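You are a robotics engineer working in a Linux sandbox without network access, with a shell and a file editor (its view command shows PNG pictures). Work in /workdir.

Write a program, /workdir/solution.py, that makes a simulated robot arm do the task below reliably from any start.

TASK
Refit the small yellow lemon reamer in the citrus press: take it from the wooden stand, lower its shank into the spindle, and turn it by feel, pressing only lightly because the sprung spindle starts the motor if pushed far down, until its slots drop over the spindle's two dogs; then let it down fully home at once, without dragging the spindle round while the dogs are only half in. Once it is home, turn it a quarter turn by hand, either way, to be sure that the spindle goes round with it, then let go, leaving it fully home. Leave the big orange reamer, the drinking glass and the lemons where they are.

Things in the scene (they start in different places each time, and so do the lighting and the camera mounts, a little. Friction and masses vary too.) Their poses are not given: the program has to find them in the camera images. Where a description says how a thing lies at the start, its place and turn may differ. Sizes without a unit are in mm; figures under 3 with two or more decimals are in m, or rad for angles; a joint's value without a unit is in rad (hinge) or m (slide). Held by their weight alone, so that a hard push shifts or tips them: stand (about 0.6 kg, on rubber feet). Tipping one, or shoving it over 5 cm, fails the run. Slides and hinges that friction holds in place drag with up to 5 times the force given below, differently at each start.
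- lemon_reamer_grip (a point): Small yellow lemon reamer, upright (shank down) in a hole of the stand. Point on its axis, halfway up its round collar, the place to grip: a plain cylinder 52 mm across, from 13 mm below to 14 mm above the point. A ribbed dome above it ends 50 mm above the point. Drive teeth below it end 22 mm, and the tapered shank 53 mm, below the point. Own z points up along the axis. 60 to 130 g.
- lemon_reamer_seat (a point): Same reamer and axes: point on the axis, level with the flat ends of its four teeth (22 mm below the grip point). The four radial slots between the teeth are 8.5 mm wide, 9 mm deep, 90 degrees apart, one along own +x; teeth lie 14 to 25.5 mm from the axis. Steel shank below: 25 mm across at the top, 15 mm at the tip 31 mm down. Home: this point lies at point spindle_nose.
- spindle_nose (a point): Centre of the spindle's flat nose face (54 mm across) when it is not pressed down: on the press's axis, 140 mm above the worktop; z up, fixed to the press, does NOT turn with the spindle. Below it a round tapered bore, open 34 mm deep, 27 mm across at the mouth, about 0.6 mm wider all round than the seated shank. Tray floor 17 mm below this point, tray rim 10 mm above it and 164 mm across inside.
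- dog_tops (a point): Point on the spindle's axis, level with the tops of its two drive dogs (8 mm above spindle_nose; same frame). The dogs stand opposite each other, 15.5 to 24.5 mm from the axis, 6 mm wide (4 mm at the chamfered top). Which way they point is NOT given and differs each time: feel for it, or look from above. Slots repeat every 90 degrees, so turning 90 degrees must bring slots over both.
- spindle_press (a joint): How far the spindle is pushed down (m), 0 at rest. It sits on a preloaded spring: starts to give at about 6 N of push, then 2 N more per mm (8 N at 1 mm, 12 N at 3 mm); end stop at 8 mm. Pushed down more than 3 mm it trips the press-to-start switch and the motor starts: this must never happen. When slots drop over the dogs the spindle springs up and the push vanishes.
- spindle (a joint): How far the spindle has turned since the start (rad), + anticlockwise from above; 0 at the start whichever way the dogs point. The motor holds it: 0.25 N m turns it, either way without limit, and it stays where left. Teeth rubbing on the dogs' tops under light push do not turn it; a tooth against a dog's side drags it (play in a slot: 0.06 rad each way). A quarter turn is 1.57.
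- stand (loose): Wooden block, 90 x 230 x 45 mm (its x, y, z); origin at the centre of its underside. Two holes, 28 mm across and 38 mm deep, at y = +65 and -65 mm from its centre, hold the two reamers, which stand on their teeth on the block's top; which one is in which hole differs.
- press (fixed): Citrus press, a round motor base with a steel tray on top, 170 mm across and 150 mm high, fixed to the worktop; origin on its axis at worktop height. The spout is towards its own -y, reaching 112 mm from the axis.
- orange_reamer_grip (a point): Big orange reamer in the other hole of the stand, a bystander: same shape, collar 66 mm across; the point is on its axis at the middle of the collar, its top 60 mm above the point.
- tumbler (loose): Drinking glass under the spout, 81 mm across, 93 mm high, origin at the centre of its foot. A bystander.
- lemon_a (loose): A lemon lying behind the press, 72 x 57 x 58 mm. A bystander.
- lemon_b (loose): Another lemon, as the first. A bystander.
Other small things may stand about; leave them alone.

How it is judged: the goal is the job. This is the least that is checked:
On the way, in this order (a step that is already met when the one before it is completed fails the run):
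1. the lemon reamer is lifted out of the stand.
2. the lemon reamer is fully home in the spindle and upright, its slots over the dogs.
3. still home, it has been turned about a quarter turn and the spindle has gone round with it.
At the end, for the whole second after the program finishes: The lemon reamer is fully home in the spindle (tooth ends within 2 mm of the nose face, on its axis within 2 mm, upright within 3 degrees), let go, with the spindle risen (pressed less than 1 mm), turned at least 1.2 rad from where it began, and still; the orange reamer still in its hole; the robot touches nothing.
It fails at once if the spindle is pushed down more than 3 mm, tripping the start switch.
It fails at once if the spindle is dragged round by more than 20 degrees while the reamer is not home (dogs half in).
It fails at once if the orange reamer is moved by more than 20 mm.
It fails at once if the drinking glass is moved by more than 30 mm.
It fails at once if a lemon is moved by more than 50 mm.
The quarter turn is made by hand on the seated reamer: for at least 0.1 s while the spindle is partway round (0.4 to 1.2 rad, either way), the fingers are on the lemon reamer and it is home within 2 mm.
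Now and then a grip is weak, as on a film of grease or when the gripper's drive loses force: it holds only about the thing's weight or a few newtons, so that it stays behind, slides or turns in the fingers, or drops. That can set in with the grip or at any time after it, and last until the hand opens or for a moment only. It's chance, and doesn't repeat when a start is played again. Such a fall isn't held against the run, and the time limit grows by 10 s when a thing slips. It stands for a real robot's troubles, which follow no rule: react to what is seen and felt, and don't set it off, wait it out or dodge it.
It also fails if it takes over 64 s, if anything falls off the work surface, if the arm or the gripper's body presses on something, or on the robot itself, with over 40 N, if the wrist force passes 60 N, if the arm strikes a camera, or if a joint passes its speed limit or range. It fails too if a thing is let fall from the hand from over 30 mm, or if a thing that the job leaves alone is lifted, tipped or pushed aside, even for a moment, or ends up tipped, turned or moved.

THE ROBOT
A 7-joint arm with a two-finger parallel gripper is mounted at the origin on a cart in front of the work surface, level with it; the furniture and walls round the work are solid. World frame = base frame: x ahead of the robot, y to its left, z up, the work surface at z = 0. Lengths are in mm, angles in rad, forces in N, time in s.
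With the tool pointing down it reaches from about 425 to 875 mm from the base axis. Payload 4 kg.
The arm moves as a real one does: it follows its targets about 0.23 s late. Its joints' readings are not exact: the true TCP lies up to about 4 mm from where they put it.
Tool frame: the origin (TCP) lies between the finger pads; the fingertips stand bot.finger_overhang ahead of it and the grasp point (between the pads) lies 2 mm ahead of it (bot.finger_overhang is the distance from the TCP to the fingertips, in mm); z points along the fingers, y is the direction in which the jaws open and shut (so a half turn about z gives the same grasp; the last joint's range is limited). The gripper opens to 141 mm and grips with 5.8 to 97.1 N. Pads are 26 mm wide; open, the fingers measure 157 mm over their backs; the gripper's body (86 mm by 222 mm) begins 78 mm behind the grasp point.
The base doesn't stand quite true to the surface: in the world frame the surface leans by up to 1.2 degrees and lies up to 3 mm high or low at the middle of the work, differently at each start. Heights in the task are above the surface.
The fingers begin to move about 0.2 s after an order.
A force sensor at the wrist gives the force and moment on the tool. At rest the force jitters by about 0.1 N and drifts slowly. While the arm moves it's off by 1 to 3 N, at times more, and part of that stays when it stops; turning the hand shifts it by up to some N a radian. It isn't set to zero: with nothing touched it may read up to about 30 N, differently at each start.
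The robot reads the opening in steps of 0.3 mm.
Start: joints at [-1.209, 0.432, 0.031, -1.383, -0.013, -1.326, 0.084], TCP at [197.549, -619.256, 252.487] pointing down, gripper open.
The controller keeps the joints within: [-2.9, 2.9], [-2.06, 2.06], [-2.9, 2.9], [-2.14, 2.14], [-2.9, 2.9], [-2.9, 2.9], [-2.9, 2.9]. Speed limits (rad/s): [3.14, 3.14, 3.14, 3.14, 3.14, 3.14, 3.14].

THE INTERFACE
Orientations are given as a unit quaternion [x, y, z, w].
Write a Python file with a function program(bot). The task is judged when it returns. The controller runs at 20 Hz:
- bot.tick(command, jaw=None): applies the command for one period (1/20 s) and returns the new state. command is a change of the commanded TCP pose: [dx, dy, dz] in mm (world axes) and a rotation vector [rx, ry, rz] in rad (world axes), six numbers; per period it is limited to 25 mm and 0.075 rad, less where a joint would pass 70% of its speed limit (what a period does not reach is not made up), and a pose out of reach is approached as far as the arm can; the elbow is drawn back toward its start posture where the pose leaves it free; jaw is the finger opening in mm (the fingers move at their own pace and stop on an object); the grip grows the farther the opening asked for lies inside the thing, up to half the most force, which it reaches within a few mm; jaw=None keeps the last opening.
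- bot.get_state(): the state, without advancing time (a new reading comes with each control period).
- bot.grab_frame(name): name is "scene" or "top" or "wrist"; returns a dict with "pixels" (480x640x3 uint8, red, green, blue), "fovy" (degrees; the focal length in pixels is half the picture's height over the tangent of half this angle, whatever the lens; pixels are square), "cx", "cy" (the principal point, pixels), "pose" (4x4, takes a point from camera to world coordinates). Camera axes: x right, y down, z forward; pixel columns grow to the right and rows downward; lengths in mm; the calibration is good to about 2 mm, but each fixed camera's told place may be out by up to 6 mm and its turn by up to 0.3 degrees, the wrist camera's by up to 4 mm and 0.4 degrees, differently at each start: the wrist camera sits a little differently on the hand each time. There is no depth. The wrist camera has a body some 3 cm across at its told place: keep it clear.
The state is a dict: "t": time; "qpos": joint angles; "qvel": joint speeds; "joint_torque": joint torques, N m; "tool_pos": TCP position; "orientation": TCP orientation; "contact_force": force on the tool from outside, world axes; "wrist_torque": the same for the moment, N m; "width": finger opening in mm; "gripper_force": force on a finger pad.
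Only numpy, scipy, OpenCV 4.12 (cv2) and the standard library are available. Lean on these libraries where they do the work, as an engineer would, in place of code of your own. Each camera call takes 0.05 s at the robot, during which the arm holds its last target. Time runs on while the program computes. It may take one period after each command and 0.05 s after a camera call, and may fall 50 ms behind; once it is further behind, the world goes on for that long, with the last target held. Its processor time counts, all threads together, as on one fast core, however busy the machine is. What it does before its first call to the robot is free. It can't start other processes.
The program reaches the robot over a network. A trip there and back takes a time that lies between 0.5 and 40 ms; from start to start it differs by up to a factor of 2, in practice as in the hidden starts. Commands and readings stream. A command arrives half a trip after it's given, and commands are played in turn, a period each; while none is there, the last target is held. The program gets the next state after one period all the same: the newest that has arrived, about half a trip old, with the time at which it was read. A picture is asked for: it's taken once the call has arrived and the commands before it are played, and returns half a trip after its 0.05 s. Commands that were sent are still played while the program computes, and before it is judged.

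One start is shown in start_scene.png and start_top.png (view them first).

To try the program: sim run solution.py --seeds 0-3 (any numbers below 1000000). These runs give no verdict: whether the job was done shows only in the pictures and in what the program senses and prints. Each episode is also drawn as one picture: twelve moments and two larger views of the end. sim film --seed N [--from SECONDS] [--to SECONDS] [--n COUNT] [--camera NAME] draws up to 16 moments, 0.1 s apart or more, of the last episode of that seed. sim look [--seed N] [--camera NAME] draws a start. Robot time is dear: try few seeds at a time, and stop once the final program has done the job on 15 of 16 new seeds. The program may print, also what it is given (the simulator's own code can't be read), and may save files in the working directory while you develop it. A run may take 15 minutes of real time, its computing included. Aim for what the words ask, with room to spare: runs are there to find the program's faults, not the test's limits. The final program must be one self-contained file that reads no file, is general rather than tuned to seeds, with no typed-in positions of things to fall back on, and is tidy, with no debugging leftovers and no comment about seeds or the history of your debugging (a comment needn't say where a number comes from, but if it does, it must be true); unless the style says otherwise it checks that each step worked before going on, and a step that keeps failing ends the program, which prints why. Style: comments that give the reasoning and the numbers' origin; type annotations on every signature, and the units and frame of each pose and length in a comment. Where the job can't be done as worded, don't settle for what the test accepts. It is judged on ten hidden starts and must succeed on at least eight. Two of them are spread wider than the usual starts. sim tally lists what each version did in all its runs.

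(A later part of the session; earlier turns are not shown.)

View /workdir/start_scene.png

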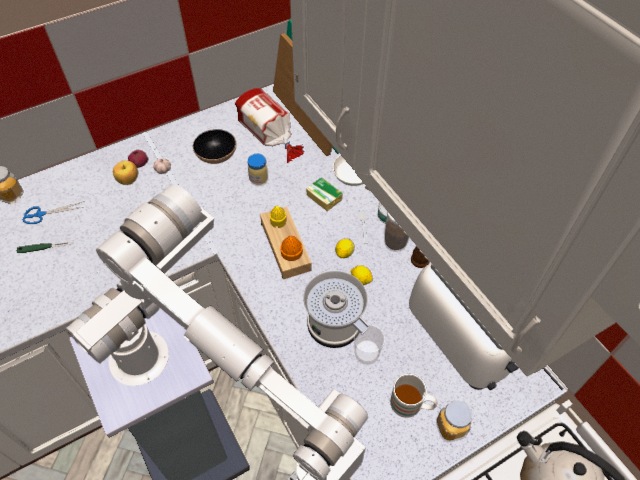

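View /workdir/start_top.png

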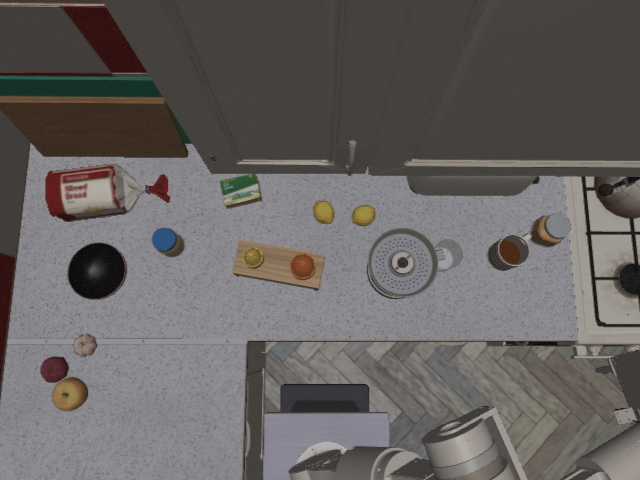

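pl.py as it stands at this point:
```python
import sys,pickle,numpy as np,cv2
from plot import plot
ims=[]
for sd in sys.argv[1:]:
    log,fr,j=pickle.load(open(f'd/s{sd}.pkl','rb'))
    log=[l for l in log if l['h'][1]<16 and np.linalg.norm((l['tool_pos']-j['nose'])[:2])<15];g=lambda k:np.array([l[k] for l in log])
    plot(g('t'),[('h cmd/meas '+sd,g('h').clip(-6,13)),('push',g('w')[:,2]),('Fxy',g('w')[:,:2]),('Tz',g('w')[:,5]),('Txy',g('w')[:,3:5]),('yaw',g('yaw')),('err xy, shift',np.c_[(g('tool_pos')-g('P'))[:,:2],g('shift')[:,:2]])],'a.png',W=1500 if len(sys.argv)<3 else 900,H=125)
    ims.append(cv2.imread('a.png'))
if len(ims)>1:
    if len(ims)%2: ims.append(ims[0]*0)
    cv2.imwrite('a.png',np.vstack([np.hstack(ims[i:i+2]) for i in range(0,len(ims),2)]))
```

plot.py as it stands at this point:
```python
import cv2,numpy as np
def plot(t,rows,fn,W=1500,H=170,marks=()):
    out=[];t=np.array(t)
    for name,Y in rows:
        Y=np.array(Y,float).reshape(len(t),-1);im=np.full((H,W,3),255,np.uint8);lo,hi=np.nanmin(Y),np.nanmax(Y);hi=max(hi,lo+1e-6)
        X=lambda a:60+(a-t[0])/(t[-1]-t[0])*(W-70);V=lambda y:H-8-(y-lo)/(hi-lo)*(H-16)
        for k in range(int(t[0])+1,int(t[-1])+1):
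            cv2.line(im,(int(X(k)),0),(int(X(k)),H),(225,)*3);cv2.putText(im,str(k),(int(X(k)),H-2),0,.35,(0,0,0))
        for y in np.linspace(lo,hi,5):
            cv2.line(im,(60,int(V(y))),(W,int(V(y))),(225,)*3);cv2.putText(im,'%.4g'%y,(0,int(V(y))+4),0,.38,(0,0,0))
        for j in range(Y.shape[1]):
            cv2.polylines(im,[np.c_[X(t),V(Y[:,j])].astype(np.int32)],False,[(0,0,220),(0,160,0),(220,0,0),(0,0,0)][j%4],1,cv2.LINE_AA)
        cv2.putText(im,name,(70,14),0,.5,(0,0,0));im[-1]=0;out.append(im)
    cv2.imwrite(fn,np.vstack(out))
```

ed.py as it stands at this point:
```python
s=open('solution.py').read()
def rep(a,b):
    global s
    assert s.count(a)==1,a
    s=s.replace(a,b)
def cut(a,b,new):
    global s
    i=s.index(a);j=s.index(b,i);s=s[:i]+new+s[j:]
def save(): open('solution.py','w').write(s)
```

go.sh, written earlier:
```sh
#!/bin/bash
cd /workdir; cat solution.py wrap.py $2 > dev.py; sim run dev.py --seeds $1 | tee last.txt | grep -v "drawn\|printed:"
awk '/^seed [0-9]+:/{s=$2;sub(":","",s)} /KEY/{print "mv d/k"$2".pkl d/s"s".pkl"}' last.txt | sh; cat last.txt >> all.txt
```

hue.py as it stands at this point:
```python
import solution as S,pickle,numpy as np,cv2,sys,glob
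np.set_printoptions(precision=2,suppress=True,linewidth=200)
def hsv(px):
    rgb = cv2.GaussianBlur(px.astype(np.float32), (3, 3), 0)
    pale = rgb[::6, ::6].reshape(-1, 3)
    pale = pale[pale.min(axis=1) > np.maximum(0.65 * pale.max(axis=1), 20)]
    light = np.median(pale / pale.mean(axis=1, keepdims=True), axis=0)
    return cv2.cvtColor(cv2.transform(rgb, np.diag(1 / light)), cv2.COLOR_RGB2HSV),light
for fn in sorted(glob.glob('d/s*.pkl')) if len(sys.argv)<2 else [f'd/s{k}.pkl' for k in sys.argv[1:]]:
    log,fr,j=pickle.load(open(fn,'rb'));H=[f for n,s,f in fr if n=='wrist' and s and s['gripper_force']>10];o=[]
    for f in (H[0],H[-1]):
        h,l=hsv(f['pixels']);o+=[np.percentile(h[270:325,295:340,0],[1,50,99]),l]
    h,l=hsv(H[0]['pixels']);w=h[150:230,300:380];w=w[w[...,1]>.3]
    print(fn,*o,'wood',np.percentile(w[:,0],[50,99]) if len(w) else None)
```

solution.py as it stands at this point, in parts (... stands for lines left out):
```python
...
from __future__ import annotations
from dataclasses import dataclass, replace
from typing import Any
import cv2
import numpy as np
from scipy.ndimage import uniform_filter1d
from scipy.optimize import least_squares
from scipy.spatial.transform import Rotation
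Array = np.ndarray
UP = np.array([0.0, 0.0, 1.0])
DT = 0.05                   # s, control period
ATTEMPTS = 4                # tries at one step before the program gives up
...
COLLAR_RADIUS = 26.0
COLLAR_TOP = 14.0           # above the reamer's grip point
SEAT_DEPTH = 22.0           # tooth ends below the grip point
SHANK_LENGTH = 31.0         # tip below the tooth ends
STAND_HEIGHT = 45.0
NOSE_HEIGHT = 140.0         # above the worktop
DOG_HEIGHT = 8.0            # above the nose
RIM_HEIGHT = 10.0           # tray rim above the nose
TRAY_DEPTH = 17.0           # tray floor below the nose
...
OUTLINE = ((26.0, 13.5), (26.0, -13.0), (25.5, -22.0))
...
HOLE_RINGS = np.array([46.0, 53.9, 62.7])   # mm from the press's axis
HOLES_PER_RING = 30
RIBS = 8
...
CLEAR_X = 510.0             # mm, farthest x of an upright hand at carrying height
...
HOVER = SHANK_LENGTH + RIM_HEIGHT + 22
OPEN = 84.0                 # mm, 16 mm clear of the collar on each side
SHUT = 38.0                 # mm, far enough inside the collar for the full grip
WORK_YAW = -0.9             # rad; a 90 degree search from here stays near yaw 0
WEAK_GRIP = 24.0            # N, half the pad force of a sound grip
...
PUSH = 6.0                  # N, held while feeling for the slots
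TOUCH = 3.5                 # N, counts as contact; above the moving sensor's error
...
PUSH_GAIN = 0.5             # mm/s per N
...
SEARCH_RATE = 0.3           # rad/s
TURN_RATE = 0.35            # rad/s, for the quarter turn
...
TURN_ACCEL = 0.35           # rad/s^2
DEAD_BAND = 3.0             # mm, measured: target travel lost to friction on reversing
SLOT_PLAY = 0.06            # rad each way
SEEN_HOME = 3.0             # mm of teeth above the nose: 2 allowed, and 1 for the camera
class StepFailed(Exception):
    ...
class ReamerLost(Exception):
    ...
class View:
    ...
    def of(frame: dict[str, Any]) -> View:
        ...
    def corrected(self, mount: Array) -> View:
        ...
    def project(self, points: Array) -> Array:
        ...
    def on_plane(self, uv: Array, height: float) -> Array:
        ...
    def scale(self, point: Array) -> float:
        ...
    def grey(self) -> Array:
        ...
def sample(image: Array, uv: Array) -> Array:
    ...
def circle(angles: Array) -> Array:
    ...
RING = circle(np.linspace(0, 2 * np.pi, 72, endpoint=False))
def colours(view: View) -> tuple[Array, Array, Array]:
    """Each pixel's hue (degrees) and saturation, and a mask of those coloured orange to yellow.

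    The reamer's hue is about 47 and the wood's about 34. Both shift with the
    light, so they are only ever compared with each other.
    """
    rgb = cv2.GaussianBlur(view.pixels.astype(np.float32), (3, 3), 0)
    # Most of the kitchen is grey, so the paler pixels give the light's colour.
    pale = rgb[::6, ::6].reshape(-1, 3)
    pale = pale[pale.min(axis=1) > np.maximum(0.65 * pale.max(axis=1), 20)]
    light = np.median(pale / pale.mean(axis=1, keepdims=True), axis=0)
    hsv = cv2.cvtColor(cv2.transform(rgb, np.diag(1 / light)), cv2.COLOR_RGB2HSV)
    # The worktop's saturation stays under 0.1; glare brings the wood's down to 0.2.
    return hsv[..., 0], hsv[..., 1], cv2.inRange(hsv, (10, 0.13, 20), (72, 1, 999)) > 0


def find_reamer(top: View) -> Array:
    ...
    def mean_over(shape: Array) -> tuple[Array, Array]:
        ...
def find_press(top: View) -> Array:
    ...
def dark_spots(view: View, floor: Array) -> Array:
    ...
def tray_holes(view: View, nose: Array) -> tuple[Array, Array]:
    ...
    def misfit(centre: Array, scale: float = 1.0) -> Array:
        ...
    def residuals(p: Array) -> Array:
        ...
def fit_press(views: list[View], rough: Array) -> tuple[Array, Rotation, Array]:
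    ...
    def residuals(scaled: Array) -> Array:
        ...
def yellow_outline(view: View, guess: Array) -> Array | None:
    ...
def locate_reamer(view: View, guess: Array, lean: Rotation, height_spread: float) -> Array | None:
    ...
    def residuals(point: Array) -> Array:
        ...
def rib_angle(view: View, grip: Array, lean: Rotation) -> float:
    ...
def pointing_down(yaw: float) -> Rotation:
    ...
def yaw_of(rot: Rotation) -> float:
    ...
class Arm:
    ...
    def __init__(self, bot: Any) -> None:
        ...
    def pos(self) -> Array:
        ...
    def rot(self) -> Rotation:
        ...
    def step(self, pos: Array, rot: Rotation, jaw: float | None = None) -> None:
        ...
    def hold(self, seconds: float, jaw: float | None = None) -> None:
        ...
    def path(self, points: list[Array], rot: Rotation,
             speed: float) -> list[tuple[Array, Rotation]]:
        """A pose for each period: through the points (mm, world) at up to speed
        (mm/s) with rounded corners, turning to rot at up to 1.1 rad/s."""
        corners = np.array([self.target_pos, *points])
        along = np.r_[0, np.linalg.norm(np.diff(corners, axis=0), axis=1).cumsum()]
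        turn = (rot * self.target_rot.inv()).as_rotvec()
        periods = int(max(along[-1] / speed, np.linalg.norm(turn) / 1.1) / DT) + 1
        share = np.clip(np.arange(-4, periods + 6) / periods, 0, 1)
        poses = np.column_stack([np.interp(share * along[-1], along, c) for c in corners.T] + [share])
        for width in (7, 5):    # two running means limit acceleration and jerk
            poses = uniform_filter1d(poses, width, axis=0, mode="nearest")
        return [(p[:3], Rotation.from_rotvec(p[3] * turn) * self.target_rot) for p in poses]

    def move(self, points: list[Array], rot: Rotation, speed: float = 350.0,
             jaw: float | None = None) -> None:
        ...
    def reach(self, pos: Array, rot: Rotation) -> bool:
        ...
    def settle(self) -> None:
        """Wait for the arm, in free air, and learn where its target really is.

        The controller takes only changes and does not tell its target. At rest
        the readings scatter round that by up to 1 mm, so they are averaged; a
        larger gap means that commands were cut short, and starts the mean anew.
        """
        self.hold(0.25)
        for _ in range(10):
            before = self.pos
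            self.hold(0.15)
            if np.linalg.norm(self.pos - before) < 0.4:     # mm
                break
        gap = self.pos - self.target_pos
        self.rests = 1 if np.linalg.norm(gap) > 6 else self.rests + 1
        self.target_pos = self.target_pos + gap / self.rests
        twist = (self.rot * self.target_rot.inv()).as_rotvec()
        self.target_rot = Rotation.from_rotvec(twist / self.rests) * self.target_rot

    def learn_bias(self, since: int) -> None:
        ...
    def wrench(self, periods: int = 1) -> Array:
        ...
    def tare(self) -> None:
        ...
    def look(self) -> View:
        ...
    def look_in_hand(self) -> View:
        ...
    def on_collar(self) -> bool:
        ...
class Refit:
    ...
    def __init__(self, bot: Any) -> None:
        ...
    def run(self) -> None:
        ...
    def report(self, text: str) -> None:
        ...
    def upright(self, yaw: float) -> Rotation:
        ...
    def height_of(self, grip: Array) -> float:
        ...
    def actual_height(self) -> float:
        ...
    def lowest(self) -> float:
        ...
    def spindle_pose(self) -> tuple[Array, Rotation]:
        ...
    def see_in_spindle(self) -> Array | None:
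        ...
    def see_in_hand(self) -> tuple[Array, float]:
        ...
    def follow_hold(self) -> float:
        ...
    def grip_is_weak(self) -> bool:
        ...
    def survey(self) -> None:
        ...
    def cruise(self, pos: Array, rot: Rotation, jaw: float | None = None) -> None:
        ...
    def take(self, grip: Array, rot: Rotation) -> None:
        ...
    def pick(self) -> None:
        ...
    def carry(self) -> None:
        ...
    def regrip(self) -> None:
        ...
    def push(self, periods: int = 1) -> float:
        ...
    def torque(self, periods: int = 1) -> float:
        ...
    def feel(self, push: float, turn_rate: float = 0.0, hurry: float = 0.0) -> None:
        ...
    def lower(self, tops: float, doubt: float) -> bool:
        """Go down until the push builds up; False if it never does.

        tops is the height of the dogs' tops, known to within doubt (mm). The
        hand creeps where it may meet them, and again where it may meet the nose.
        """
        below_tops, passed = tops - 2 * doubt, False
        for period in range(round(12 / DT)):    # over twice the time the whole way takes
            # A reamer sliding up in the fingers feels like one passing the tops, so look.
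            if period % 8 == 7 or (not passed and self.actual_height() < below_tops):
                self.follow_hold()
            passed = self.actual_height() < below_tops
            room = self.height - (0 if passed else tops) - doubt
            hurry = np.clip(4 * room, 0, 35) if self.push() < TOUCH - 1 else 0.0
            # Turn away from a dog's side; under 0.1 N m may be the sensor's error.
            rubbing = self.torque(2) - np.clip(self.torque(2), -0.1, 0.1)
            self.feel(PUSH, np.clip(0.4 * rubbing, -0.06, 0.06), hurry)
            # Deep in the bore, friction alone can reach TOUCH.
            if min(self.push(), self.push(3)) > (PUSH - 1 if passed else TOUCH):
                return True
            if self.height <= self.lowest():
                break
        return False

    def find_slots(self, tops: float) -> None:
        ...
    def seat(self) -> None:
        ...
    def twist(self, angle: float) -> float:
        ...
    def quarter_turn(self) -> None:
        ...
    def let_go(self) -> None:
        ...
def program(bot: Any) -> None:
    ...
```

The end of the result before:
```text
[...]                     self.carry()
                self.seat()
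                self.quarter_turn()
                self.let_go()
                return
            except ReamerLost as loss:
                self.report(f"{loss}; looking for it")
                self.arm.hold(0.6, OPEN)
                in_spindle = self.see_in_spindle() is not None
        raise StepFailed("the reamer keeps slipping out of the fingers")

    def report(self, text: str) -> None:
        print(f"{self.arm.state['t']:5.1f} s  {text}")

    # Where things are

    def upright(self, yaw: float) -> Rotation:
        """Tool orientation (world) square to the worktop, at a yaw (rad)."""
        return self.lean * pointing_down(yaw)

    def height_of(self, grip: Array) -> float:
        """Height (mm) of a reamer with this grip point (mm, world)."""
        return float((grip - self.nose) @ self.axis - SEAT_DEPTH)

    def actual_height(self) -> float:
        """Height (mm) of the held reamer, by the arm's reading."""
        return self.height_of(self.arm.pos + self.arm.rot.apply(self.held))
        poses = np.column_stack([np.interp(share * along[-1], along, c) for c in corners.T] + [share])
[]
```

```bash
cd /workdir; sim film --seed 510 --from 16 --to 42 --n 16 --camera wrist; ./go.sh 508,510; python3 pl.py 508 510; cp a.png c.png; python3 -c "
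import pickle,numpy as np,cv2
from plot import plot
log,fr,j=pickle.load(open('d/s508.pkl','rb'));log=[l for l in log if l['t']>14];g=lambda k:np.array([l[k] for l in log])
plot(g('t'),[('err',(g('tool_pos')-g('P')).clip(-6,6)),('tau 1,2,4,6',g('joint_torque')[:,[0,1,3,5]])],'b.png',W=1800,H=150)
log,fr,j=pickle.load(open('d/s510.pkl','rb'));log=[l for l in log if l['t']>6.5]
plot(g('t'),[('510 h',g('h').clip(-5,70)),('F',g('w')[:,:3]),('held',g('held')),('grip',g('gripper_force'))],'a.png',W=1800,H=150)
cv2.imwrite('a.png',np.vstack([cv2.imread(k+'.png') for k in 'cba']))"; ls -t pics | head -4
```

View /workdir/a.png

```text
picture: /workdir/pics/part_0_510.png
seed 508: ran (41.26 s, 0.06 s of it while the program computed)
  peaks (forces smoothed over 0.04 s; joint_speed as a share of its limit): {'wrist_N': 10.48, 'joint_speed': 0.53}
      6.4 s  spindle nose found at [ 550.1 -136.8  136.7] mm
     13.8 s  the reamer is not in the fingers; looking for it
     18.2 s  lifted out of the stand
     25.8 s  on the dogs' tops (height 6.8 mm); feeling for the slots
     30.6 s  home (height -1.1 mm)
     36.8 s  turned 1.58 rad against 1.01 N m
     39.9 s  done: let go, and seen home (height -0.7 mm)
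    KEY 121801 lean [ 0.16 -0.54  0.  ] mount [-3.23 -1.18 -2.67] belief err [-0.08 -0.08 -0.09] stand [542.86 279.79  64.73]
    HELD first [-0.06  0.5   0.28  0.02 48.55] min [-0.7   0.31  0.28  0.01 48.55] max [ 0.15  0.5   2.37  0.02 48.55]
    MAX push 8.3 side 9.5 tz 1.03
seed 510: ran (36.98 s, 0.05 s of it while the program computed)
  peaks (forces smoothed over 0.04 s; joint_speed as a share of its limit): {'wrist_N': 7.23, 'joint_speed': 0.54}
      6.0 s  spindle nose found at [ 493.5 -150.1  136.9] mm
     14.2 s  lifted out of the stand
     25.4 s  home (height -1.5 mm)
     32.4 s  turned 1.63 rad against 1.01 N m
     35.6 s  done: let go, and seen home (height 0.6 mm)
    KEY 50112 lean [ 0.17 -0.53  0.  ] mount [-2.97  1.9  -1.77] belief err [-0.31 -0.24 -0.25] stand [518.81 282.27  65.32]
    HELD first [ 0.    0.27  1.3  -0.32 48.55] min [-0.62  0.13  1.01 -0.36 48.55] max [ 0.47  0.27  2.18 -0.31 48.55]
    MAX push 7.6 side 5.5 tz 1.04
2 run
film_47_510.png
film_47_508.png
part_0_510.png
film_45_510.png
```

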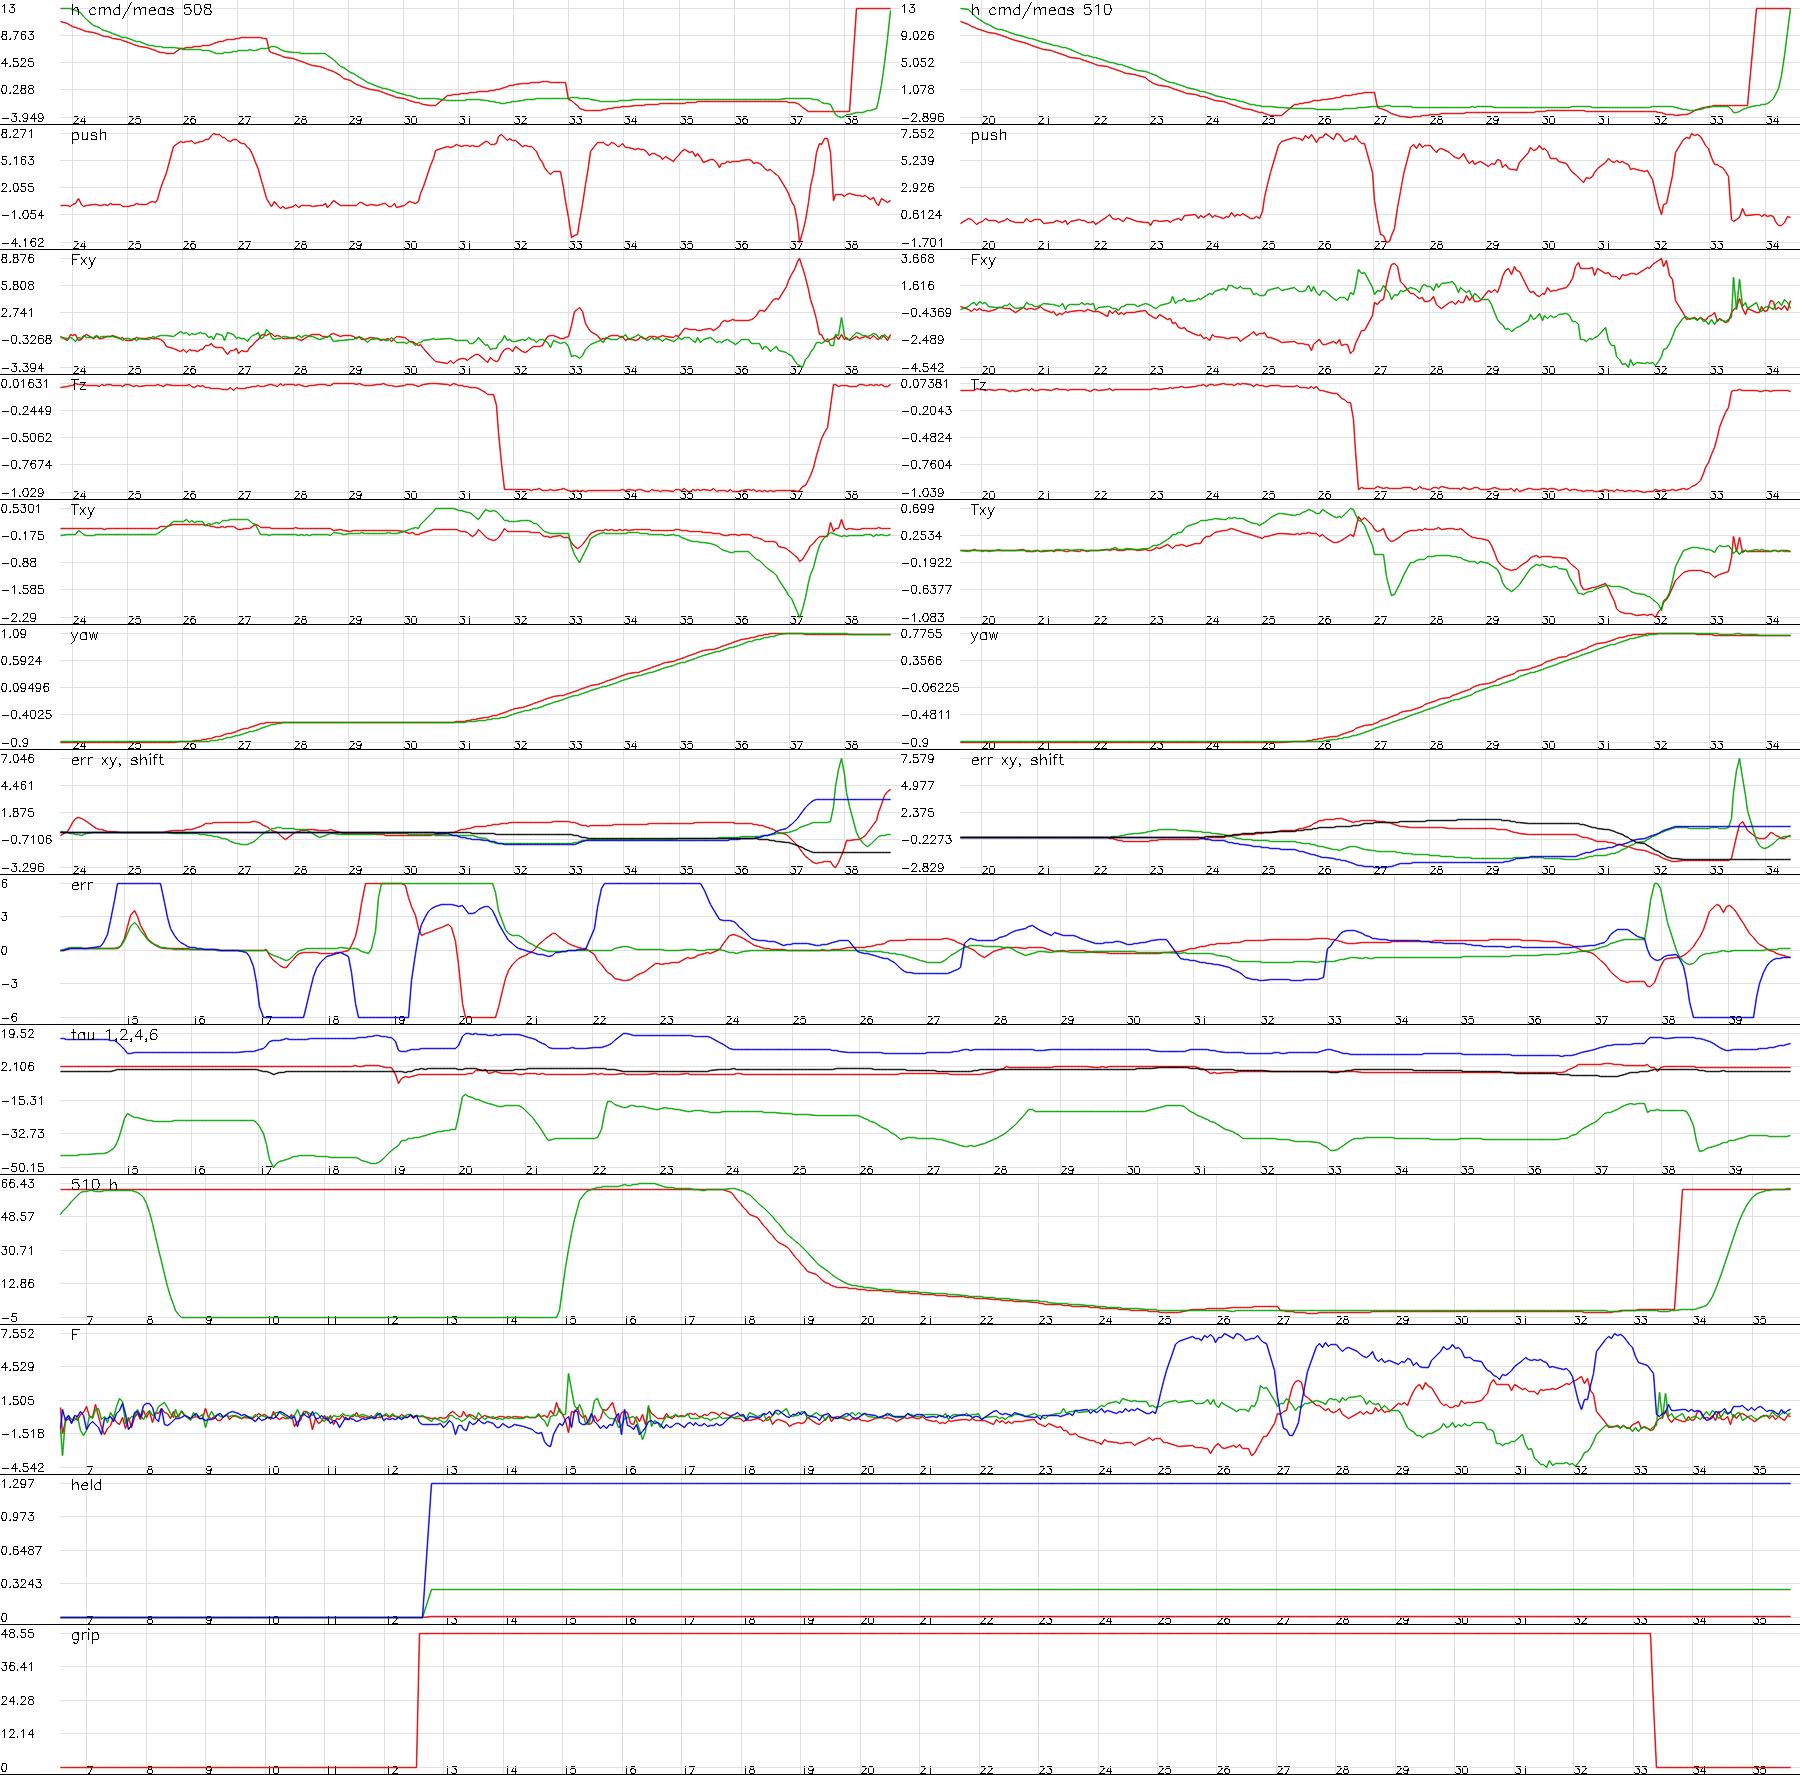

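View /workdir/pics/part_0_510.png

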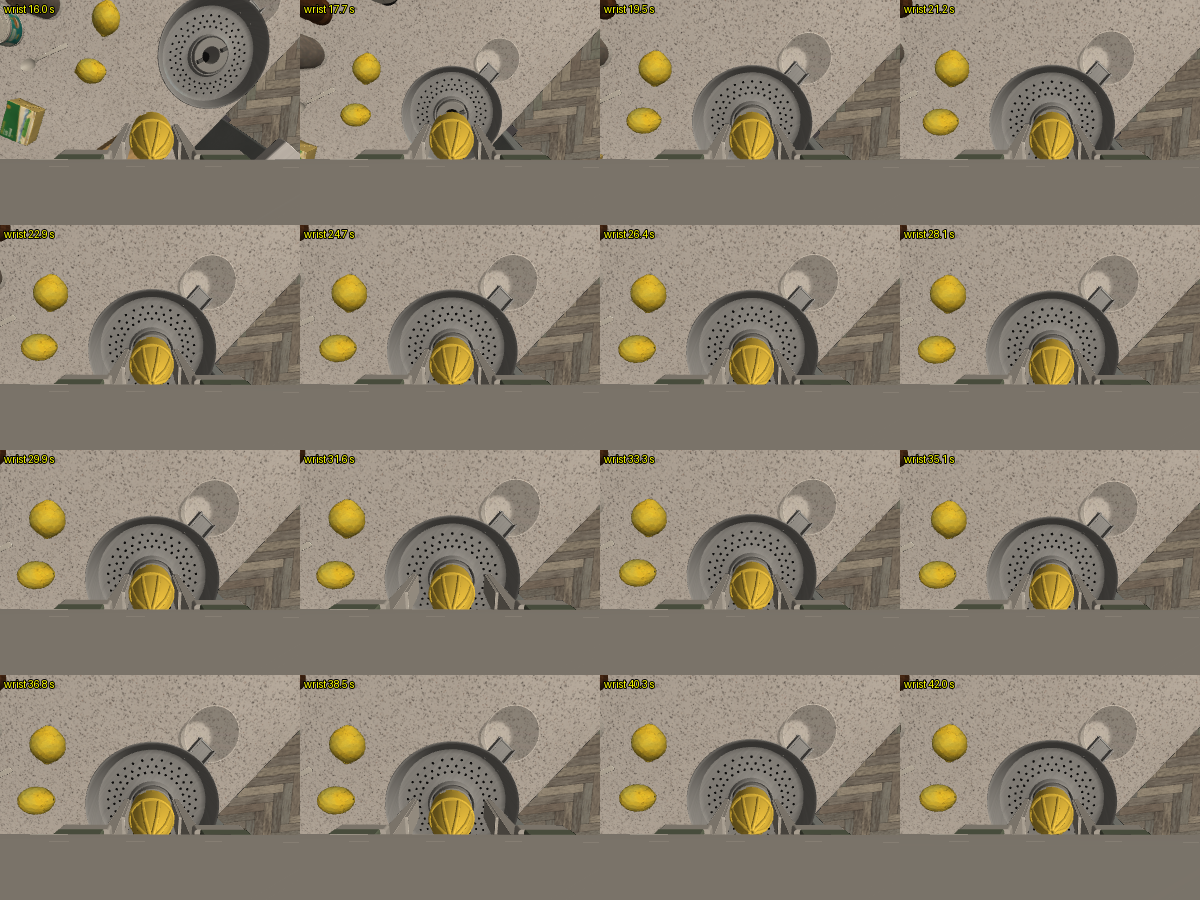

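```bash
cd /workdir; cp solution.py tested.py; python3 - <<'E'
from ed import *
import ast
rep("# over twice the time the whole way takes","# about twice the time the whole way takes")
rep("light, so they are only ever compared with each other.","light, so they are told apart by comparing one with the other.")
rep("scatter round that by up to 1 mm","scatter round that by about 1 mm")
rep('''        poses = np.column_stack([np.interp(share * along[-1], along, c) for c in corners.T] + [share])''','''        poses = np.column_stack(
            [np.interp(share * along[-1], along, c) for c in corners.T] + [share])''')
save()
def code(f):
    t=ast.parse(open(f).read())
    for n in ast.walk(t):
        if isinstance(n,(ast.Module,ast.ClassDef,ast.FunctionDef)) and ast.get_docstring(n): n.body=n.body[1:]
    return ast.dump(t)
print('same code:',code('solution.py')==code('tested.py'))
E
mkdir -p dev; mv an?.py base.py dev.py e?.py fr.py go.sh hue.py i2.py inj_*.py kin.py old.py pl.py plot.py tested.py tri.py wrap.py *.txt a.png b.png c.png m.png d dev/; python3 -B -c "import solution"; ls
```

```text
same code: True
dev
pics
solution.py
start_scene.png
start_top.png
```

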